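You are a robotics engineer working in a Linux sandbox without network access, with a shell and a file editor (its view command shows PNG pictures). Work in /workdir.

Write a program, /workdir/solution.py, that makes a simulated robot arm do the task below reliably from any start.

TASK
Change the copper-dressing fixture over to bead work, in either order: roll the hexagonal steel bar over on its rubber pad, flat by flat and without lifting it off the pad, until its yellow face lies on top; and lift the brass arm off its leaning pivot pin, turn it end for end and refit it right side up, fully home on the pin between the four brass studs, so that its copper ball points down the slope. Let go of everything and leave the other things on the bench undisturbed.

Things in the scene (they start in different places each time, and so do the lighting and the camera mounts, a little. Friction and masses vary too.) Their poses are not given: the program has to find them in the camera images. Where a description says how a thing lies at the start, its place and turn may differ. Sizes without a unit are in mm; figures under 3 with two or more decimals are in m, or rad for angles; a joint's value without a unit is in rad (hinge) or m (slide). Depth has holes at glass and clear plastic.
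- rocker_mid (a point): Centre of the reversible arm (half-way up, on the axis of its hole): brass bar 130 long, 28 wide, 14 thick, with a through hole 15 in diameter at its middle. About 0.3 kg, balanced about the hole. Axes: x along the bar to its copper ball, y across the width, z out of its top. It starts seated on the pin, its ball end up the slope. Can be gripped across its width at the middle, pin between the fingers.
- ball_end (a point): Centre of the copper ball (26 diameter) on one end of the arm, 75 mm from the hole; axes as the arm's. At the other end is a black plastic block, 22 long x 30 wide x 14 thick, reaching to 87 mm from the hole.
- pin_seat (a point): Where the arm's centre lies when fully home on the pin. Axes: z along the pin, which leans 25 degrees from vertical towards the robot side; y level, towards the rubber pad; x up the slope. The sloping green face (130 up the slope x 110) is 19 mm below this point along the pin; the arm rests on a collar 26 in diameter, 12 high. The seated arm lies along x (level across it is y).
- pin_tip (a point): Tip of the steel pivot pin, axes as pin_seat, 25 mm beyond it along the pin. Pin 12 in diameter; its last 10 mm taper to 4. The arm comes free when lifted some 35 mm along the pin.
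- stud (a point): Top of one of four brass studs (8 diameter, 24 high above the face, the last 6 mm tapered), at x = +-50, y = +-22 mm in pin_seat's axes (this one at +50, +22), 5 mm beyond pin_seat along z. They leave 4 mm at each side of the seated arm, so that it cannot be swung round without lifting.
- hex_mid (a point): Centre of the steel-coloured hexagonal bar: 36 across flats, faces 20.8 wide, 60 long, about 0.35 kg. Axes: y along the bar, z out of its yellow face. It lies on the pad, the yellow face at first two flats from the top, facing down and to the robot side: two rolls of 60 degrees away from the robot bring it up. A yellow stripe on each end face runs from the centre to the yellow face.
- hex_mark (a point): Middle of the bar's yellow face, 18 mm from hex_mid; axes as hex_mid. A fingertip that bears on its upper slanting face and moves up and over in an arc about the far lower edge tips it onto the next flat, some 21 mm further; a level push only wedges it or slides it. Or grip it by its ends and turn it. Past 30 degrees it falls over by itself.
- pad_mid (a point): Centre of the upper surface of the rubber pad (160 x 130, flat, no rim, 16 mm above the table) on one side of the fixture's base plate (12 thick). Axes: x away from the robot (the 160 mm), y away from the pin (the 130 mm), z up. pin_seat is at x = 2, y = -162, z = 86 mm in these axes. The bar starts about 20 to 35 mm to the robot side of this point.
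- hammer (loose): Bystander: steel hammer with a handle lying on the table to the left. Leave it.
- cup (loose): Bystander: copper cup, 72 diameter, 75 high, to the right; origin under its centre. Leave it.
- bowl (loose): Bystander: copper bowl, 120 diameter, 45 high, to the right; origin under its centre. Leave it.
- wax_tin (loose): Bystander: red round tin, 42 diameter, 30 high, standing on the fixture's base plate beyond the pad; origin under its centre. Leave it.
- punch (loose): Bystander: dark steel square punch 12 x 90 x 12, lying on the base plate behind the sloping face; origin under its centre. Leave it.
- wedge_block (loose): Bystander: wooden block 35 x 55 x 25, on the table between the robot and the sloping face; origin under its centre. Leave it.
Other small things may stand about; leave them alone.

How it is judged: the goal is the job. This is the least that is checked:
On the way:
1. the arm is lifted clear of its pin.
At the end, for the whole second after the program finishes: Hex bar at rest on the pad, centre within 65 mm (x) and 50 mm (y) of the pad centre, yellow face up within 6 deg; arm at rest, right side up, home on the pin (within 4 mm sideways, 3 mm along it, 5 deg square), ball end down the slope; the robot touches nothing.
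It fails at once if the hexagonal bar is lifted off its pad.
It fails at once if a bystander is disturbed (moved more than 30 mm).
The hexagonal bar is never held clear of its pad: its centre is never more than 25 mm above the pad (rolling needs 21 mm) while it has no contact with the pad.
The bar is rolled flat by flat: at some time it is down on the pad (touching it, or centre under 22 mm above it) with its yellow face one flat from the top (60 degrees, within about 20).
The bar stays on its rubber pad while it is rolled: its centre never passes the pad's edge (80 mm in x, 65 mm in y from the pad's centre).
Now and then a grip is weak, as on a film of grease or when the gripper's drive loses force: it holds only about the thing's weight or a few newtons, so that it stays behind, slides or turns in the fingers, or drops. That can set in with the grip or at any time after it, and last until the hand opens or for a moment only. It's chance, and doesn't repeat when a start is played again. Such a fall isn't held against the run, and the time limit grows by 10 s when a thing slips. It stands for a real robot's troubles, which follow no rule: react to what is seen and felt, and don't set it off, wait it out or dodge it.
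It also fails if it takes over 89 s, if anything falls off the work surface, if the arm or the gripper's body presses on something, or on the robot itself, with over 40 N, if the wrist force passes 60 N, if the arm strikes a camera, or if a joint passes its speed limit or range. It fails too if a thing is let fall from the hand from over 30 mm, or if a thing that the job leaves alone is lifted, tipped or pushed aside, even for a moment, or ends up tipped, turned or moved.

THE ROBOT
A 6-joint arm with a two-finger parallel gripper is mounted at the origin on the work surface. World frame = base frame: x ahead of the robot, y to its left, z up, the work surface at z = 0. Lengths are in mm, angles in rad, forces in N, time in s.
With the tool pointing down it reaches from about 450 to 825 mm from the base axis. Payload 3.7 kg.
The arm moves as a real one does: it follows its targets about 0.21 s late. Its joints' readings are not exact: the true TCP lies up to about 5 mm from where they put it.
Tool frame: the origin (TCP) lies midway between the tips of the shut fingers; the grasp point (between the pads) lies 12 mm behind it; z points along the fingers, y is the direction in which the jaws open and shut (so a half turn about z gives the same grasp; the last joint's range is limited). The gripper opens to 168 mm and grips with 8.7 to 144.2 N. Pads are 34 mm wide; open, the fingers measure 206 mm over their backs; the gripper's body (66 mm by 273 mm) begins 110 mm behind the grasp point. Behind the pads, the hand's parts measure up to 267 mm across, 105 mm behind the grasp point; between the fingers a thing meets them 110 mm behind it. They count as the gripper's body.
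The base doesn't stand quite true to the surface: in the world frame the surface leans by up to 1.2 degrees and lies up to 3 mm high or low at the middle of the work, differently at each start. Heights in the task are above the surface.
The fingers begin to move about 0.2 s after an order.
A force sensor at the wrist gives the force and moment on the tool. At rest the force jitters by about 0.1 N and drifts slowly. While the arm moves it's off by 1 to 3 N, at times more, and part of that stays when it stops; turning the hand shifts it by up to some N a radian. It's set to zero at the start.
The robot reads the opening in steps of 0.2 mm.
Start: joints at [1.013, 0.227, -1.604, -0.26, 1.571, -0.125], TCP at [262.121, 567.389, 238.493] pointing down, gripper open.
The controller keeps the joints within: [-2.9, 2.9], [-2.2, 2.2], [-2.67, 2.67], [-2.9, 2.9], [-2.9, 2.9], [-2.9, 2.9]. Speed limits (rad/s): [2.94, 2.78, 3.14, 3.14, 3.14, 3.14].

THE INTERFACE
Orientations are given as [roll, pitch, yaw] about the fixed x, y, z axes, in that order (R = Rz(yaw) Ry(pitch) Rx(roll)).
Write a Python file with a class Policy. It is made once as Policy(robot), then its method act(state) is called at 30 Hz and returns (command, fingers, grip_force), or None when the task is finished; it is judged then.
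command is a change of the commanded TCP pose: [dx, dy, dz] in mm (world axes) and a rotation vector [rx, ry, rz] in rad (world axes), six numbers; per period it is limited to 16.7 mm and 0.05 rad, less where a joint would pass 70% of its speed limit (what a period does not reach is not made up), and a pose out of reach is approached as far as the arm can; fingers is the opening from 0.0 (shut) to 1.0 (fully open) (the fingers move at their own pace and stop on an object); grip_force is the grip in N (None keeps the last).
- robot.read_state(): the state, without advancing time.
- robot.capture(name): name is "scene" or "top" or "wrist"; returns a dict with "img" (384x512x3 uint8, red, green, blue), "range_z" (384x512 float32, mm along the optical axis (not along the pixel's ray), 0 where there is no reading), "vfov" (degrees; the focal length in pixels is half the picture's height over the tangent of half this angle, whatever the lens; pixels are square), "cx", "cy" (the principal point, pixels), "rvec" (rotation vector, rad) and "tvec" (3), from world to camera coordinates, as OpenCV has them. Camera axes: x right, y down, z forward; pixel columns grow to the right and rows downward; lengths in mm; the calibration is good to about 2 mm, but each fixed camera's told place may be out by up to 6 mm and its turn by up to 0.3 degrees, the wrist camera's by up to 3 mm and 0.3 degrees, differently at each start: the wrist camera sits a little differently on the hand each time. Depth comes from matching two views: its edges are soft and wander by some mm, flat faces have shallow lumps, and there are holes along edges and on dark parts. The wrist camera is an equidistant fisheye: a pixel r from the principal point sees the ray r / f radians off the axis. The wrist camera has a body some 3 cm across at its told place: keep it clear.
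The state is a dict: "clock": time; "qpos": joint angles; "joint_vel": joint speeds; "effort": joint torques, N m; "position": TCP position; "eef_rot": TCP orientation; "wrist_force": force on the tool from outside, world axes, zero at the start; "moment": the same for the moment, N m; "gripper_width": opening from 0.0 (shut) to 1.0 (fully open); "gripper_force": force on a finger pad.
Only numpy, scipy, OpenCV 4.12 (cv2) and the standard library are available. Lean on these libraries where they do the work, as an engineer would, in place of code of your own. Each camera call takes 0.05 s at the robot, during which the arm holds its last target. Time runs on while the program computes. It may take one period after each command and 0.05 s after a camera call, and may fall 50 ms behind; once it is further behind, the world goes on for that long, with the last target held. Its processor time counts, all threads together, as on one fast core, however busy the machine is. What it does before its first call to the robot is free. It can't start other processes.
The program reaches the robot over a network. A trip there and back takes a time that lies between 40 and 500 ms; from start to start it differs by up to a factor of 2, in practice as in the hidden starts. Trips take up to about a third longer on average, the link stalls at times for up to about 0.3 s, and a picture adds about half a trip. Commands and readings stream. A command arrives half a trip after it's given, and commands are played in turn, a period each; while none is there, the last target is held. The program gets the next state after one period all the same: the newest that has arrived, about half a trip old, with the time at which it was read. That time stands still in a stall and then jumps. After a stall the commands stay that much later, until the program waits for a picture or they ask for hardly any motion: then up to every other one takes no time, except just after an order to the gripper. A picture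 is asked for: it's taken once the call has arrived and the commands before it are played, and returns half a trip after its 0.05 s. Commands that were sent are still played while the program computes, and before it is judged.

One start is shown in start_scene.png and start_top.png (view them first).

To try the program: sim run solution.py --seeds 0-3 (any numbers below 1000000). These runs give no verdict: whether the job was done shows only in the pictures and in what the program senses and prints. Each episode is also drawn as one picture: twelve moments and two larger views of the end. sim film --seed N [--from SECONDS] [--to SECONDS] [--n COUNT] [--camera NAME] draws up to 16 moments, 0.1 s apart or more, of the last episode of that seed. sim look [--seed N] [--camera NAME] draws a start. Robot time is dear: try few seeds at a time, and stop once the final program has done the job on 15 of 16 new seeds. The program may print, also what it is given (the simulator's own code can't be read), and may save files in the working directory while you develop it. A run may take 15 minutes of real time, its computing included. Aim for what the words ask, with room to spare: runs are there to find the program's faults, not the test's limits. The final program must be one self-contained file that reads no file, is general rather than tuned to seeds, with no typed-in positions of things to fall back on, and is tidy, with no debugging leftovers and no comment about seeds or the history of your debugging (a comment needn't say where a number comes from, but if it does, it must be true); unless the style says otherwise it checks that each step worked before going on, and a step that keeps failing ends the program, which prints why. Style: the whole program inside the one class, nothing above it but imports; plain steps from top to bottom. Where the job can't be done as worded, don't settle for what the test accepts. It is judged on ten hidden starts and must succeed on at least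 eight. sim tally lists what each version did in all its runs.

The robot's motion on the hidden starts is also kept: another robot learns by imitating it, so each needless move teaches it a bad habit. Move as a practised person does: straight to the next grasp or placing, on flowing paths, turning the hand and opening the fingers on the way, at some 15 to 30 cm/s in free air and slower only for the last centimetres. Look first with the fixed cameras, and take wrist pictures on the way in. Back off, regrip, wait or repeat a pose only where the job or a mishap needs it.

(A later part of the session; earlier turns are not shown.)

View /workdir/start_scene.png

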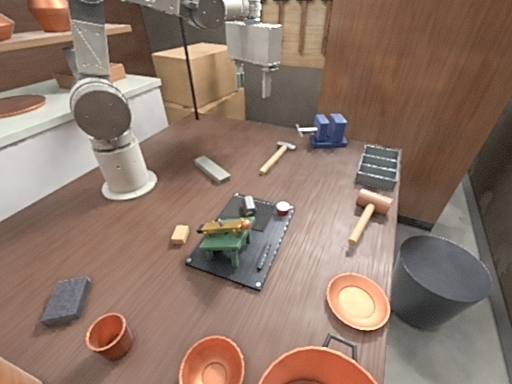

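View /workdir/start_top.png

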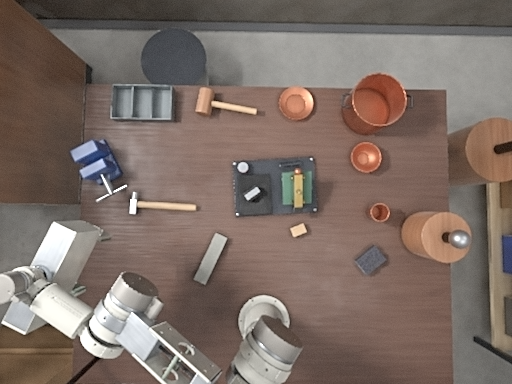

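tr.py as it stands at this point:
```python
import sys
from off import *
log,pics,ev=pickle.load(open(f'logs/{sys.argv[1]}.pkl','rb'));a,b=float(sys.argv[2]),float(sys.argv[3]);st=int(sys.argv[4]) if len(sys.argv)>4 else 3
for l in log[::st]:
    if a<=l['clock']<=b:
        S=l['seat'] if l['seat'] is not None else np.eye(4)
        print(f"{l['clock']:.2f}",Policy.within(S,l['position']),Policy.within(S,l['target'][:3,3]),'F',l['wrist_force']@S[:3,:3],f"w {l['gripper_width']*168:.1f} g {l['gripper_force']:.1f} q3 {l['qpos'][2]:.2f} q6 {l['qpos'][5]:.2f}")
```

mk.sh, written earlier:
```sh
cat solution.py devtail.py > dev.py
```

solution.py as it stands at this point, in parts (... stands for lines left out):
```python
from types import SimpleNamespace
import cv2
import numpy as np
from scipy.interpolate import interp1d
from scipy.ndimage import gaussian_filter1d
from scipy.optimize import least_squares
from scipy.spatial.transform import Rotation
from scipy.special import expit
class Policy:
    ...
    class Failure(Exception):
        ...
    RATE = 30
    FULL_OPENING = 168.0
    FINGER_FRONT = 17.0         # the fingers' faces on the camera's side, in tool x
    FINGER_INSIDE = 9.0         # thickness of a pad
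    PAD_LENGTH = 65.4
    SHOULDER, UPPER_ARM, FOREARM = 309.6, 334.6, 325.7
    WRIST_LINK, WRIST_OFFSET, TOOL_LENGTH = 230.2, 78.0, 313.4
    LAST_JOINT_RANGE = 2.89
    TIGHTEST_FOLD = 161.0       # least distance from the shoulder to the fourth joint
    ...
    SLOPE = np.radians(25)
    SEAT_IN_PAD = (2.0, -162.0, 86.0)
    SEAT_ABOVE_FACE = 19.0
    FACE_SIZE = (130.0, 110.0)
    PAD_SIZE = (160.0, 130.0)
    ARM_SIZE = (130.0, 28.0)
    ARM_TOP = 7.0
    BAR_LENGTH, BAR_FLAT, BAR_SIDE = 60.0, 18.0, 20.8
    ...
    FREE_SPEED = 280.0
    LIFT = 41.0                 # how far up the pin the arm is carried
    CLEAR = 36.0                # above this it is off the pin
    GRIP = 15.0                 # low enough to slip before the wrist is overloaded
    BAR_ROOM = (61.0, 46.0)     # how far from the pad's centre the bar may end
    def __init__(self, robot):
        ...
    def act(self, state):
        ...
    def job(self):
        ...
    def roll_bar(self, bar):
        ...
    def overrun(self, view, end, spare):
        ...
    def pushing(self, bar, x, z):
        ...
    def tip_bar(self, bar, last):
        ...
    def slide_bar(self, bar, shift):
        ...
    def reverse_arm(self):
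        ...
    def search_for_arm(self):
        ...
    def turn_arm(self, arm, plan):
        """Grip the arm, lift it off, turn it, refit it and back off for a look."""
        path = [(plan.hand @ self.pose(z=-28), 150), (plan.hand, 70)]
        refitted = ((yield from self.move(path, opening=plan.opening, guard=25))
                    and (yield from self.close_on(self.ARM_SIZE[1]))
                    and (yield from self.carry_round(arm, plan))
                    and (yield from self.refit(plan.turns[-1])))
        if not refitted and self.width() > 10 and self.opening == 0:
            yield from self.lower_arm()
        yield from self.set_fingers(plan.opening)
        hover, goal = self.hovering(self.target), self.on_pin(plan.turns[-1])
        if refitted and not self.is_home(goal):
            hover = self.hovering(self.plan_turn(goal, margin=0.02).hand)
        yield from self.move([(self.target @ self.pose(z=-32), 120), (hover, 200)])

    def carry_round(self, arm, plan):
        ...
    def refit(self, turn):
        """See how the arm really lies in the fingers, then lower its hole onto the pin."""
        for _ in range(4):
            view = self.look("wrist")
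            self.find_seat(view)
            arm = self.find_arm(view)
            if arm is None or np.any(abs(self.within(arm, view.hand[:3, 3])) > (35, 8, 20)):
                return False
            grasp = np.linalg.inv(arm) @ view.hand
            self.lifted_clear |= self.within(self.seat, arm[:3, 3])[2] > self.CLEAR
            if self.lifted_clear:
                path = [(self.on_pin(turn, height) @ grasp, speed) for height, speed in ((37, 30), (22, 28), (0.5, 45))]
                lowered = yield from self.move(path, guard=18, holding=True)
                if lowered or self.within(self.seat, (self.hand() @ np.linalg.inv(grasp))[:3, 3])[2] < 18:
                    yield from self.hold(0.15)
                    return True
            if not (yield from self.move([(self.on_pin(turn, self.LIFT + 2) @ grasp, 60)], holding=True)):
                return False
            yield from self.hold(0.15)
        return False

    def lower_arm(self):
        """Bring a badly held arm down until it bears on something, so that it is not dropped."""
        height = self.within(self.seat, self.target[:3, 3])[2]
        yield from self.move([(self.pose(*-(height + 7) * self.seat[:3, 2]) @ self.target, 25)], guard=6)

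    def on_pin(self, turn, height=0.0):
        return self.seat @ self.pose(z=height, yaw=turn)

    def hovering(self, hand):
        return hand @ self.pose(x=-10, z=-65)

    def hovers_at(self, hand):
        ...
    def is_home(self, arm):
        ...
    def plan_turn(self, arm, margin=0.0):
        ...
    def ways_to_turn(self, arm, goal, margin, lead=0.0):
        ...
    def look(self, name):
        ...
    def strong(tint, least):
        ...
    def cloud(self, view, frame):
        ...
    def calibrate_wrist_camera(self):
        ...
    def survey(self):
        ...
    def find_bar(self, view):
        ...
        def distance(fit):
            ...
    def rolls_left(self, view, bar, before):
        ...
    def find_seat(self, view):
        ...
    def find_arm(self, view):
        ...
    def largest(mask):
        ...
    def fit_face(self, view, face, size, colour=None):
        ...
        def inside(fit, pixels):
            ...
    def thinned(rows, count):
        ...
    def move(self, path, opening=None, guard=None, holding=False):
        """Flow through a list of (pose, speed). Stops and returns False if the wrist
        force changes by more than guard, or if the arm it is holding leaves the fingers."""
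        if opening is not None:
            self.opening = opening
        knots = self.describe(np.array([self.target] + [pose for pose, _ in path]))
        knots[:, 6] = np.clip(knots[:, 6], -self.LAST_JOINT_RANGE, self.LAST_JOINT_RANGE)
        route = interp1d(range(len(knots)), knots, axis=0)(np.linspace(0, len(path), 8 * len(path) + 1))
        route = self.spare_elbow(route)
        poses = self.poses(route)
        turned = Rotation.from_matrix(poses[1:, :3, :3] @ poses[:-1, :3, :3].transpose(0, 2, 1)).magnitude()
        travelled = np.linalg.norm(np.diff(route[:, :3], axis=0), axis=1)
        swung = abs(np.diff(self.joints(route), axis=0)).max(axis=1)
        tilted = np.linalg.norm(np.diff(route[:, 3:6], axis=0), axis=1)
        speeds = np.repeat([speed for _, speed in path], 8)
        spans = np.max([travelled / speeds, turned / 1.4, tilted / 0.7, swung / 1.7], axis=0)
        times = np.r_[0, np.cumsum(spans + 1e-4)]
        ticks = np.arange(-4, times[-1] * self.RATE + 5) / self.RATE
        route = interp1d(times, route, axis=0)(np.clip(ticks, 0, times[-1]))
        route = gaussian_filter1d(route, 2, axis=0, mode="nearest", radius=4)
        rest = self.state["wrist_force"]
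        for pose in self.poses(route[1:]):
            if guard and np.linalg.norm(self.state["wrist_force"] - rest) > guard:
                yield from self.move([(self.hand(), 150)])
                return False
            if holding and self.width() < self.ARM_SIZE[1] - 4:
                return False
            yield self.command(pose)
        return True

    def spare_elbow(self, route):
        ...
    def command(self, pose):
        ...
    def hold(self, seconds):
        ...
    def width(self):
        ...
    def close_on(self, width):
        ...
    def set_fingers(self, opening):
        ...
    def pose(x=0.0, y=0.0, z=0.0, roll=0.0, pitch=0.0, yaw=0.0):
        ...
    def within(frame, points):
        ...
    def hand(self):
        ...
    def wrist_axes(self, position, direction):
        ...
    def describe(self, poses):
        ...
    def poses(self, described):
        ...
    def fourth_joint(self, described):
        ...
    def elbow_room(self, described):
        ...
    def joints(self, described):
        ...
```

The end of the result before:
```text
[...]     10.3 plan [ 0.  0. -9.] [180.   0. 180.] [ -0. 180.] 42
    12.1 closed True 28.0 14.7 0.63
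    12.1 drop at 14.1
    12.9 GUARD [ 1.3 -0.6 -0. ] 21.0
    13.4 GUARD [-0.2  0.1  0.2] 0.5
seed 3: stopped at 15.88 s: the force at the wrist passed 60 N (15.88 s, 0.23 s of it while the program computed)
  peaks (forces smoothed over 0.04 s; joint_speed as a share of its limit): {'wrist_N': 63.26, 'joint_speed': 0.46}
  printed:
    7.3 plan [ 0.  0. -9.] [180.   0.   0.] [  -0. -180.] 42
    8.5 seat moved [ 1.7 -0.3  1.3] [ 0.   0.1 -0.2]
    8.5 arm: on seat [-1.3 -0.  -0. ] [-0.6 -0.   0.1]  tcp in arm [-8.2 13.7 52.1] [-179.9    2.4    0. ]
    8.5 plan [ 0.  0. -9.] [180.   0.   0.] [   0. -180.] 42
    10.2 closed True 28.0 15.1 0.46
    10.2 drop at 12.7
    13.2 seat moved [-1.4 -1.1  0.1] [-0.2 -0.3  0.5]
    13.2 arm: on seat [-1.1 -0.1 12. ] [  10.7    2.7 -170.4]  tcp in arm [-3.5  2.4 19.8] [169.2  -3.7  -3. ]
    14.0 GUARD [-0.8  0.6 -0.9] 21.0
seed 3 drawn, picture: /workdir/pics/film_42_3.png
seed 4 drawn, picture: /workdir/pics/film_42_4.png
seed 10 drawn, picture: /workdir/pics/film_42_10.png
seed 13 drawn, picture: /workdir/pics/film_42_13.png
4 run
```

```bash
cd /workdir; python3 - <<'E'
s=open('solution.py').read()
def rep(a,b):
    global s
    assert s.count(a)==1,(a,s.count(a))
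    s=s.replace(a,b)
def between(a,b,new):
    global s
    i=s.index(a);j=s.index(b,i);s=s[:i]+new+s[j:]
rep('''        if not refitted and self.width() > 10 and self.opening == 0:
            yield from self.lower_arm()
''','''        if not refitted and self.opening == 0:
            yield from self.lower_if_held()
''')
between("    def lower_arm(","    def on_pin(",'''    def lower_if_held(self):
        """Bring a badly held arm down until it bears on something, so that it is not dropped."""
        if self.holds_arm():
            yield from self.hold(0.4)
        if self.holds_arm():
            down = (self.within(self.seat, self.target[:3, 3])[2] + 5) * -self.seat[:3, 2]
            yield from self.move([(self.pose(*down) @ self.target, 20)], guard=6, holding=True)

    def holds_arm(self):
        return self.width() > self.ARM_SIZE[1] - 2

''')
rep("if holding and self.width() < self.ARM_SIZE[1] - 4:","if holding and not self.holds_arm():")
rep("np.any(abs(self.within(arm, view.hand[:3, 3])) > (35, 8, 20))","np.any(abs(self.within(arm, view.hand[:3, 3]) - (0, 0, -6)) > (25, 6, 13))")
open('solution.py','w').write(s)
E
sh mk.sh; cat dev.py droptail.py > drop.py; sim run drop.py --seeds 4,13,10,3 | grep -v " bar "
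```

```text
seed 4: ran (25.12 s, 0.47 s of it while the program computed)
  peaks (forces smoothed over 0.04 s; joint_speed as a share of its limit): {'wrist_N': 11.42, 'joint_speed': 0.44}
  printed:
    7.4 plan [ 0.  0. -9.] [180.   0. 180.] [ 11. 180.] 47
    10.2 seat moved [-0.2 -0.4  1.9] [-0.2 -0.3  0.5]
    10.2 arm: on seat [-0.9  0.1 -0. ] [-0.2  0.   0.1]  tcp in arm [11.9  7.2 54.4] [ 179.4   -1.1 -162.9]
    10.2 plan [ 0.  0. -9.] [180.   0. 180.] [  9. 180.] 46
    11.9 closed True 30.1 15.0 0.47
    11.9 drop at 12.0
    13.1 GUARD [0.9 0.9 0.2] 22.9
    14.5 seat moved [-0.3 -0.4  0.1] [ 0.1 -0.1 -0.4]
    14.5 arm: on seat [-0.8  1.   0. ] [-0.9  0.1  4.7]  tcp in arm [ 8.1  2.9 88.3] [ 179.7    0.6 -130.7]
    14.5 plan [ 0.  0. -9.] [180.   0. 180.] [  9. 180.] 44
    15.7 seat moved [ 0.1  0.4 -0.1] [-0.1  0.1  0.2]
    15.7 arm: on seat [-0.6 -0.1  0.1] [ 0.5 -0.1  4.1]  tcp in arm [ 8.2  4.2 60.5] [-179.1   -0.6 -169. ]
    15.7 plan [ 0.  0. -9.] [180.   0. 180.] [  9. 180.] 44
    17.4 closed True 29.7 14.3 0.5
    20.3 seat moved [1.3 0.  0. ] [ 0.2  0.3 -0.3]
    20.3 arm: on seat [ 1.9  1.8 40.7] [ -0.2  -0.  171.7]  tcp in arm [ 2.1  0.9 -7.4] [ 179.7   -0.5 -177.3]
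    23.4 seat moved [0.2 0.  0.1] [-0.1  0.   0.1]
    23.4 arm: on seat [-1.6 -0.3  0. ] [   0.     0.  -178.5]  tcp in arm [ 5.5  0.1 49.4] [ 179.7   -0.9 -178.9]
    Done: yellow face up, arm home with its ball down the slope.
    log 37118
seed 13: ran (25.35 s, 0.25 s of it while the program computed)
  peaks (forces smoothed over 0.04 s; joint_speed as a share of its limit): {'wrist_N': 10.51, 'joint_speed': 0.45}
  printed:
    7.0 plan [ 0.  0. -9.] [180.   0. 180.] [  5. 180.] 44
    9.9 seat moved [-0.7 -0.3  0.3] [0.2 0.2 0.2]
    9.9 arm: on seat [-1.3 -0.2  0. ] [-0.6  0.2 -0.3]  tcp in arm [10.6  4.7 56.4] [ 179.7   -0.3 -170.3]
    9.9 plan [ 0.  0. -9.] [180.   0. 180.] [  4. 180.] 44
    11.5 closed True 28.0 15.0 0.47
    11.5 drop at 12.8
    13.8 GUARD [ 1.  -0.3  0. ] 24.1
    15.3 seat moved [ 1.6 -1.6  0.1] [-0.4  0.   0. ]
    15.3 arm: on seat [-2.3  0.4  0. ] [-0.1  0.  82. ]  tcp in arm [ 4.5  3.1 88. ] [-179.6   -0.  -122.8]
    15.3 plan [ 0.  0. -9.] [180.   0. 180.] [ 82. 180.] 42
    16.7 seat moved [-1.3  0.8 -0.1] [-0.   0.2 -0.3]
    16.7 arm: on seat [-1.3  0.   0.1] [-0.8 -0.1 82.4]  tcp in arm [ 9.6  2.3 57.8] [ 179.     0.1 -174.9]
    16.7 plan [ 0.  0. -9.] [180.   0. 180.] [ 82. 180.] 42
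    18.4 closed True 28.0 17.1 0.48
    20.4 seat moved [1.5 0.2 0. ] [ 0.1 -0.2  0.1]
    20.4 arm: on seat [-0.5  1.2 41.1] [  0.8  -0.3 174. ]  tcp in arm [ 0.9  0.5 -8. ] [-179.3   -0.2 -179.1]
    23.5 seat moved [-0.5 -0.1  0.1] [ 0.1 -0.2 -0.2]
    23.5 arm: on seat [-0.6 -0.2  0.1] [   0.3    0.1 -178.7]  tcp in arm [ 4.1  1.1 48.9] [-179.3   -0.3  179.9]
    Done: yellow face up, arm home with its ball down the slope.
    log 51656
seed 10: ran (24.82 s, 0.4 s of it while the program computed)
  peaks (forces smoothed over 0.04 s; joint_speed as a share of its limit): {'wrist_N': 14.04, 'joint_speed': 0.44}
  printed:
    7.4 plan [ 0.  0. -9.] [180.   0. 180.] [  2. 180.] 43
    10.3 seat moved [-0.8 -0.8  1.9] [-0.5 -0.1  0.4]
    10.3 arm: on seat [-0.8 -0.1  0.3] [ 0.2 -0.  -0.2]  tcp in arm [10.8  5.1 53.5] [ 179.8   -0.9 -172.1]
    10.3 plan [ 0.  0. -9.] [180.   0. 180.] [ -0. 180.] 42
    12.2 closed True 28.0 15.0 0.67
    12.2 drop at 14.2
    13.1 GUARD [ 6.1 -3.9 -8.9] 9.4
    14.6 seat moved [ 0.1 -0.1  0.1] [-0.  -0.1  0. ]
    14.6 arm: on seat [-0.3  0.9  0.2] [ 0.   0.  -0.3]  tcp in arm [ 7.4  1.4 86.6] [-179.9    0.  -162. ]
    14.6 plan [ 0.  0. -9.] [180.   0. 180.] [  2. 180.] 43
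    15.4 seat moved [0.1 0.1 0.1] [ 0.   0.1 -0. ]
    15.4 arm: on seat [-0.6  0.9  0.1] [ 0.3  0.1 -0.2]  tcp in arm [ 8.9  1.2 64.4] [-179.9   -0.2 -173.9]
    15.4 plan [ 0.  0. -9.] [180.   0. 180.] [ -0. 180.] 42
    17.1 closed True 28.0 14.8 0.46
    20.2 seat moved [ 1.7  0.5 -0.1] [ 0.3  0.2 -0.3]
    20.2 arm: on seat [ 1.3  0.8 40.7] [ -0.4   0.3 172.8]  tcp in arm [ 2.   1.3 -7.8] [ 179.3   -0.  -178.9]
    23.1 seat moved [-0.1 -0.   0.2] [-0.  -0.   0.2]
    23.1 arm: on seat [-1.1 -0.3  0. ] [  -0.1    0.3 -179.5]  tcp in arm [ 5.   0.4 48.5] [ 179.    -0.1 -179.6]
    Done: yellow face up, arm home with its ball down the slope.
    log 67754
seed 3: ran (23.02 s, 0.48 s of it while the program computed)
  peaks (forces smoothed over 0.04 s; joint_speed as a share of its limit): {'wrist_N': 11.7, 'joint_speed': 0.46}
  printed:
    7.1 plan [ 0.  0. -9.] [180.   0.   0.] [  -0. -180.] 42
    8.5 seat moved [1.9 0.1 1.9] [-0.2 -0.1 -0. ]
    8.5 arm: on seat [-1.1  0.1  0. ] [-0.4  0.  -0.2]  tcp in arm [-8.5 12.7 51.4] [-179.9    2.5    0. ]
    8.5 plan [ 0.  0. -9.] [180.   0.   0.] [  -0. -180.] 42
    10.2 closed True 28.0 15.1 0.46
    10.2 drop at 12.6
    13.2 seat moved [-1.3 -1.1  0.1] [-0.2 -0.2  0.5]
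    13.2 arm: on seat [-1.  -0.  11.9] [   2.7    0.4 -164.3]  tcp in arm [-2.7 -0.  20.1] [177.2  -1.   -9.8]
    15.3 seat moved [0.  0.2 0.1] [-0.3  0.1 -0.1]
    15.3 arm: on seat [-0.7 -0.2 11.8] [   2.8    0.5 -164.2]  tcp in arm [-9.2  5.5 73.5] [177.   -1.3 -16.2]
    15.3 plan [ 0.  0. -9.] [180.   0.   0.] [-164. -180.] 42
    17.4 closed True 28.0 15.0 0.47
    18.3 seat moved [-0.3 -0.2 -0.2] [ 0.1 -0.1 -0.3]
    18.3 arm: on seat [-0.6 -1.2 41.6] [  -0.4    0.1 -175.7]  tcp in arm [-1.7 -0.7 -8. ] [-179.1    0.     0.7]
    21.3 seat moved [ 0.4  0.3 -0. ] [-0.  -0.   0.1]
    21.3 arm: on seat [-1.4  0.2  0. ] [  -0.    -0.1 -178.8]  tcp in arm [-12.1  -0.7  48.4] [-179.     0.3   -0.6]
    Done: yellow face up, arm home with its ball down the slope.
    log 35232
seed 3 drawn, picture: /workdir/pics/film_46_3.png
seed 4 drawn, picture: /workdir/pics/film_46_4.png
seed 10 drawn, picture: /workdir/pics/film_46_10.png
seed 13 drawn, picture: /workdir/pics/film_46_13.png
4 run
```

```bash
cd /workdir; python3 tr.py 67754 11.4 13.6 1; python3 tr.py 67754 16.8 18.2 2
```

```text
11.42 [-4.6  0.8 14.9] [-0.8 -0.1 -7.6] F [-1.2 -0.1 -2. ] w 42.0 g 0.0 q3 -2.58 q6 2.85
11.45 [-4.5  0.7 14.3] [-0.8 -0.1 -8.3] F [-0.7 -0.3 -2.3] w 42.0 g 0.0 q3 -2.58 q6 2.85
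11.47 [-3.9  0.6 14.4] [-0.8 -0.1 -8.6] F [-0.6 -0.2 -1.6] w 42.0 g 0.0 q3 -2.58 q6 2.86
11.51 [-2.7  0.3 15. ] [-0.8 -0.1 -8.7] F [-0.3 -0.2 -0.9] w 42.0 g 0.0 q3 -2.58 q6 2.86
11.54 [-1.   0.  15.8] [-0.8 -0.1 -8.7] F [0.1 1.  0.5] w 42.0 g 0.0 q3 -2.58 q6 2.86
11.57 [ 0.3 -0.2 16.2] [-0.8 -0.1 -8.7] F [ 1.2 -0.2  1.4] w 42.0 g 0.0 q3 -2.57 q6 2.86
11.60 [ 1.7 -0.4 16.1] [-0.8 -0.1 -8.7] F [ 1.6 -0.6  1.9] w 42.0 g 0.0 q3 -2.57 q6 2.86
11.65 [ 2.7 -0.5 14.3] [-0.8 -0.1 -8.7] F [ 0.9 -0.3  1.1] w 42.0 g 0.0 q3 -2.57 q6 2.86
11.68 [ 2.6 -0.5 12.7] [-0.8 -0.1 -8.7] F [ 0.2 -0.2  1. ] w 42.0 g 0.0 q3 -2.57 q6 2.86
11.72 [ 2.  -0.4  9.6] [-0.8 -0.1 -8.7] F [-0.1 -0.3  0.5] w 42.0 g 0.0 q3 -2.56 q6 2.86
11.73 [ 1.8 -0.3  8.3] [-0.8 -0.1 -8.7] F [ 0.7 -0.5  0.4] w 42.0 g 0.0 q3 -2.56 q6 2.86
11.77 [ 1.2 -0.2  5.6] [-0.8 -0.1 -8.7] F [ 0.2 -0.  -0.4] w 42.0 g 0.0 q3 -2.56 q6 2.86
11.81 [ 0.5 -0.1  2.4] [-0.8 -0.1 -8.7] F [-0.1 -0.4 -0.5] w 42.0 g 0.0 q3 -2.55 q6 2.86
11.84 [ 0.  -0.  -0.1] [-0.8 -0.1 -8.7] F [ 0.  -0.  -0.2] w 42.0 g 0.0 q3 -2.55 q6 2.86
11.87 [-0.3  0.1 -1.7] [-0.8 -0.1 -8.7] F [ 0.5 -0.7 -0.2] w 42.0 g 0.0 q3 -2.55 q6 2.86
11.90 [-0.7  0.1 -3.7] [-0.8 -0.1 -8.7] F [-0.  -0.6 -0.9] w 42.0 g 0.0 q3 -2.55 q6 2.86
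11.95 [-1.2  0.2 -6. ] [-0.8 -0.1 -8.7] F [ 0.6 -0.6 -1. ] w 42.0 g 0.0 q3 -2.54 q6 2.86
11.98 [-1.4  0.2 -7.1] [-0.8 -0.1 -8.7] F [ 0.5 -0.2 -1.2] w 42.0 g 0.0 q3 -2.54 q6 2.87
12.01 [-1.4  0.2 -7.6] [-0.8 -0.1 -8.7] F [ 0.3 -0.1 -1.4] w 42.0 g 0.0 q3 -2.54 q6 2.87
12.04 [-1.3  0.2 -8. ] [-0.8 -0.1 -8.7] F [ 0.4 -0.1 -1. ] w 42.0 g 0.0 q3 -2.54 q6 2.87
12.05 [-1.2  0.2 -8. ] [-0.8 -0.1 -8.7] F [ 0.1 -0.2 -1.1] w 42.0 g 0.0 q3 -2.54 q6 2.87
12.08 [-1.   0.2 -8.1] [-0.8 -0.1 -8.7] F [ 0.5  0.1 -0.6] w 41.8 g 0.0 q3 -2.54 q6 2.87
12.15 [-0.3  0.  -7.8] [-0.8 -0.1 -8.7] F [ 1.  -0.3 -0.3] w 35.7 g 0.0 q3 -2.54 q6 2.87
12.18 [-0.1 -0.  -7.7] [-0.8 -0.1 -8.7] F [ 0.7 -0.2  0.1] w 32.4 g 0.0 q3 -2.54 q6 2.87
12.20 [ 0.1 -0.  -7.6] [-0.8 -0.1 -8.7] F [ 0.8 -0.6 -0.1] w 28.9 g 0.0 q3 -2.54 q6 2.87
12.24 [ 0.1 -0.1 -7.6] [-0.8 -0.1 -8.7] F [-0.5 -0.2  0.7] w 28.0 g 15.0 q3 -2.54 q6 2.87
12.28 [ 0.2 -0.1 -7.6] [-0.8 -0.1 -8.4] F [-1.6 -0.3  3.8] w 28.0 g 15.0 q3 -2.54 q6 2.87
12.32 [ 0.2 -0.1 -7.6] [-0.8 -0.1 -7.8] F [-2.4 -0.1  6.9] w 28.0 g 15.0 q3 -2.54 q6 2.87
12.35 [ 0.2 -0.1 -7.6] [-0.8 -0.1 -6.8] F [-2.7  0.3  9.8] w 28.0 g 15.0 q3 -2.54 q6 2.87
12.38 [ 0.2 -0.1 -7.6] [-0.8 -0.1 -5.2] F [-3.2  0.3 11.5] w 28.0 g 15.0 q3 -2.54 q6 2.87
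12.42 [ 0.2 -0.1 -7.7] [-0.8 -0.1 -3.1] F [ 0.1 -0.5  0.7] w 28.0 g 13.2 q3 -2.54 q6 2.87
12.45 [ 0.2 -0.1 -7.7] [-0.8 -0.1 -0.7] F [ 0.4 -0.4  1. ] w 28.0 g 10.2 q3 -2.54 q6 2.87
12.48 [ 0.2 -0.1 -7.8] [-0.8 -0.1  1.9] F [ 0.5 -0.   0.8] w 28.0 g 9.6 q3 -2.54 q6 2.87
12.51 [ 0.2 -0.1 -7.9] [-0.8 -0.1  4.6] F [ 0.5 -0.4  1. ] w 28.0 g 9.5 q3 -2.54 q6 2.87
12.55 [ 0.1 -0.1 -7.9] [-0.8 -0.1  7.2] F [ 0.7 -0.5  0.7] w 28.0 g 9.5 q3 -2.54 q6 2.87
12.57 [ 0.1 -0.1 -8. ] [-0.8 -0.1  9.9] F [ 0.7 -0.6  0.8] w 28.0 g 9.5 q3 -2.54 q6 2.87
12.61 [ 0.  -0.1 -8.1] [-0.8 -0.1 12.6] F [ 0.8 -0.6  0.5] w 28.0 g 9.5 q3 -2.54 q6 2.87
12.65 [-0.  -0.1 -8.1] [-0.8 -0.1 15.2] F [ 1.  -0.9  0.6] w 28.0 g 9.5 q3 -2.54 q6 2.87
12.68 [-0.1 -0.1 -8.2] [-0.8 -0.1 17.9] F [ 1.3 -1.2  0.5] w 28.0 g 9.5 q3 -2.54 q6 2.87
12.71 [-0.3 -0.1 -8.3] [-0.8 -0.1 20.5] F [ 1.2 -1.2  0.2] w 28.0 g 9.5 q3 -2.54 q6 2.87
12.75 [-0.5 -0.  -8.3] [-0.8 -0.1 23.1] F [ 1.5 -1.2 -1.2] w 28.0 g 9.5 q3 -2.54 q6 2.87
12.78 [-0.8  0.1 -8.1] [-0.8 -0.1 25.6] F [ 1.4 -0.9 -1.9] w 28.0 g 9.5 q3 -2.54 q6 2.87
12.82 [-1.3  0.3 -7.2] [-0.8 -0.1 27.8] F [ 1.2 -0.8 -2.2] w 28.0 g 9.5 q3 -2.54 q6 2.87
12.85 [-1.7  0.5 -6. ] [-0.8 -0.1 29.5] F [ 0.7 -1.3 -2.4] w 28.0 g 9.5 q3 -2.54 q6 2.87
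12.88 [-1.9  0.5 -4.3] [-0.7 -0.1 30.8] F [ 0.8 -1.  -2.4] w 28.0 g 9.5 q3 -2.55 q6 2.87
12.91 [-1.9  0.5 -2.7] [-0.6 -0.1 31.5] F [ 1.4 -0.4 -1.6] w 28.0 g 9.5 q3 -2.55 q6 2.86
12.95 [-1.6  0.5  0.4] [-0.5 -0.1 31.9] F [ 1.2 -0.1 -1.4] w 27.8 g 9.5 q3 -2.55 q6 2.86
12.96 [-1.5  0.5  1.1] [-0.5 -0.  32. ] F [ 1.1  0.  -0.9] w 27.8 g 9.5 q3 -2.56 q6 2.86
12.96 [-1.5  0.5  1.1] [-0.4 -0.  32. ] F [ 1.1  0.  -0.9] w 27.8 g 9.5 q3 -2.56 q6 2.86
12.96 [-1.5  0.5  1.1] [-0.3 -0.  32. ] F [ 1.1  0.  -0.9] w 27.8 g 9.5 q3 -2.56 q6 2.86
12.96 [-1.5  0.5  1.1] [-0.2 -0.  32. ] F [ 1.1  0.  -0.9] w 27.8 g 9.5 q3 -2.56 q6 2.86
13.11 [-0.5  0.1 13.3] [-0.2 -0.  32. ] F [  2.3  -3.1 -10.9] w 9.4 g 11.2 q3 -2.57 q6 2.86
13.12 [-0.7  0.1 14.5] [-0.2 -0.  32. ] F [  1.9  -0.9 -13.4] w 8.6 g 11.3 q3 -2.57 q6 2.86
13.18 [-0.8  0.1 19. ] [-0.2 -0.  32. ] F [  0.5  -0.4 -12.9] w 4.7 g 11.7 q3 -2.58 q6 2.86
13.21 [-0.8  0.1 20.9] [-0.2 -0.  32. ] F [ -0.4  -0.8 -12.2] w 3.1 g 11.2 q3 -2.58 q6 2.85
13.24 [-0.4  0.  23.6] [-0.2 -0.  32. ] F [ 1.9 -0.   0.7] w 1.6 g 0.0 q3 -2.58 q6 2.85
13.28 [ 0.7 -0.  26.9] [-0.2 -0.  32. ] F [ 0.5 -0.2 -0.1] w 0.7 g 0.0 q3 -2.59 q6 2.83
13.32 [ 1.4 -0.1 29.2] [-0.2 -0.  32. ] F [ 1.1 -1.   1.4] w 0.5 g 0.0 q3 -2.59 q6 2.81
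13.35 [ 1.9 -0.2 30.9] [-0.2 -0.  32. ] F [ 0.3 -0.4  1. ] w 0.5 g 0.0 q3 -2.59 q6 2.79
13.38 [ 2.2 -0.1 31.9] [-0.2 -0.  32. ] F [-0.2  0.3  1.7] w 0.5 g 0.0 q3 -2.59 q6 2.77
13.40 [ 2.4 -0.1 32.7] [-0.2 -0.  32. ] F [ 0.  -0.1  1.3] w 0.5 g 0.0 q3 -2.59 q6 2.74
13.45 [ 2.4  0.  33.4] [-0.2 -0.  32. ] F [ 1.  -0.9  0.6] w 0.5 g 0.0 q3 -2.59 q6 2.69
13.47 [ 2.3  0.  33.6] [-0.2 -0.  32. ] F [ 1.5 -0.9 -0. ] w 0.5 g 0.0 q3 -2.59 q6 2.66
13.51 [ 2.1 -0.  33.6] [-0.2 -0.  32. ] F [ 0.4 -0.3  0.5] w 0.5 g 0.0 q3 -2.59 q6 2.63
13.55 [ 1.8 -0.1 33.5] [-0.2 -0.  32. ] F [ 0.9 -0.3  0. ] w 0.5 g 0.0 q3 -2.59 q6 2.61
13.58 [ 1.5 -0.1 33.3] [-0.2 -0.  32. ] F [ 0.8 -0.9 -0.3] w 0.7 g 0.0 q3 -2.59 q6 2.59
13.60 [ 1.4 -0.1 33.3] [-0.2 -0.  32. ] F [ 0.6 -1.1 -0.1] w 1.6 g 0.0 q3 -2.59 q6 2.58
16.86 [-1.5  1.3 -6.5] [-0.6  0.9 -8.9] F [ 0.2 -0.4 -0.6] w 42.0 g 0.0 q3 -2.54 q6 2.87
16.91 [-1.6  1.3 -7.9] [-0.6  0.9 -8.9] F [ 0.4 -0.5 -0.7] w 42.0 g 0.0 q3 -2.54 q6 2.87
16.99 [-1.   1.2 -8.4] [-0.6  0.9 -8.9] F [ 0.5 -0.7 -0.6] w 42.0 g 0.0 q3 -2.54 q6 2.87
17.05 [-0.3  1.1 -8.1] [-0.6  0.9 -8.9] F [ 0.1  0.1 -0.2] w 39.5 g 0.0 q3 -2.54 q6 2.87
17.12 [ 0.3  1.  -7.8] [-0.6  0.9 -8.9] F [ 0.1 -0.6  0.2] w 29.9 g 0.0 q3 -2.54 q6 2.87
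17.18 [ 0.3  0.9 -7.8] [-0.6  0.9 -8.6] F [-1.8 -0.   4. ] w 28.0 g 15.0 q3 -2.54 q6 2.87
17.24 [ 0.4  0.9 -7.8] [-0.6  0.9 -6.9] F [-2.8  0.1  8.2] w 28.0 g 15.0 q3 -2.54 q6 2.87
17.32 [ 0.4  0.9 -7.8] [-0.6  0.9 -3.2] F [-3.6  0.2 12.2] w 28.0 g 15.0 q3 -2.54 q6 2.87
17.39 [ 0.4  0.9 -7.8] [-0.6  0.9  1.8] F [-3.8  0.3 12.5] w 28.0 g 15.0 q3 -2.54 q6 2.87
17.46 [ 0.4  0.9 -7.8] [-0.6  0.9  7.1] F [-3.5  0.3 10.4] w 28.0 g 15.0 q3 -2.54 q6 2.87
17.51 [ 0.3  0.9 -7.8] [-0.6  0.9 12.4] F [-0.5 -0.2  0.3] w 28.0 g 15.0 q3 -2.54 q6 2.87
17.57 [ 0.1  0.9 -7. ] [-0.6  0.9 17.7] F [ 6.1 -4.1 -5.2] w 28.0 g 15.0 q3 -2.54 q6 2.87
17.65 [ 0.   0.8 -4. ] [-0.6  0.9 23. ] F [ 5.3 -4.7 -4.9] w 28.0 g 15.0 q3 -2.54 q6 2.87
17.73 [0.1 0.7 0.8] [-0.6  0.9 27.7] F [ 3.4 -3.4 -3.2] w 28.0 g 15.0 q3 -2.55 q6 2.87
17.78 [0.1 0.7 5.2] [-0.5  0.8 30.7] F [ 1.9 -1.3 -3. ] w 28.0 g 15.0 q3 -2.56 q6 2.87
17.85 [ 0.2  0.8 10.5] [-0.4  0.6 31.8] F [ 1.2 -0.9 -3. ] w 28.0 g 15.0 q3 -2.56 q6 2.86
17.93 [ 0.3  1.  16.5] [-0.3  0.4 32. ] F [-0.3 -0.9 -3. ] w 28.0 g 15.0 q3 -2.57 q6 2.86
17.98 [ 0.4  1.  21.1] [-0.1  0.2 32. ] F [ 0.5 -0.6 -2.5] w 28.0 g 15.0 q3 -2.58 q6 2.86
18.05 [ 1.   0.9 26. ] [-0.   0.1 32. ] F [-0.1 -0.4 -1.9] w 28.0 g 15.0 q3 -2.58 q6 2.84
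18.12 [ 1.8  0.7 30. ] [-0.  0. 32.] F [-0.9 -0.7 -1.3] w 28.0 g 15.0 q3 -2.59 q6 2.80
18.18 [ 2.3  0.6 32.3] [ 0. -0. 32.] F [-1.  -0.4 -1.6] w 28.0 g 15.0 q3 -2.59 q6 2.74
```

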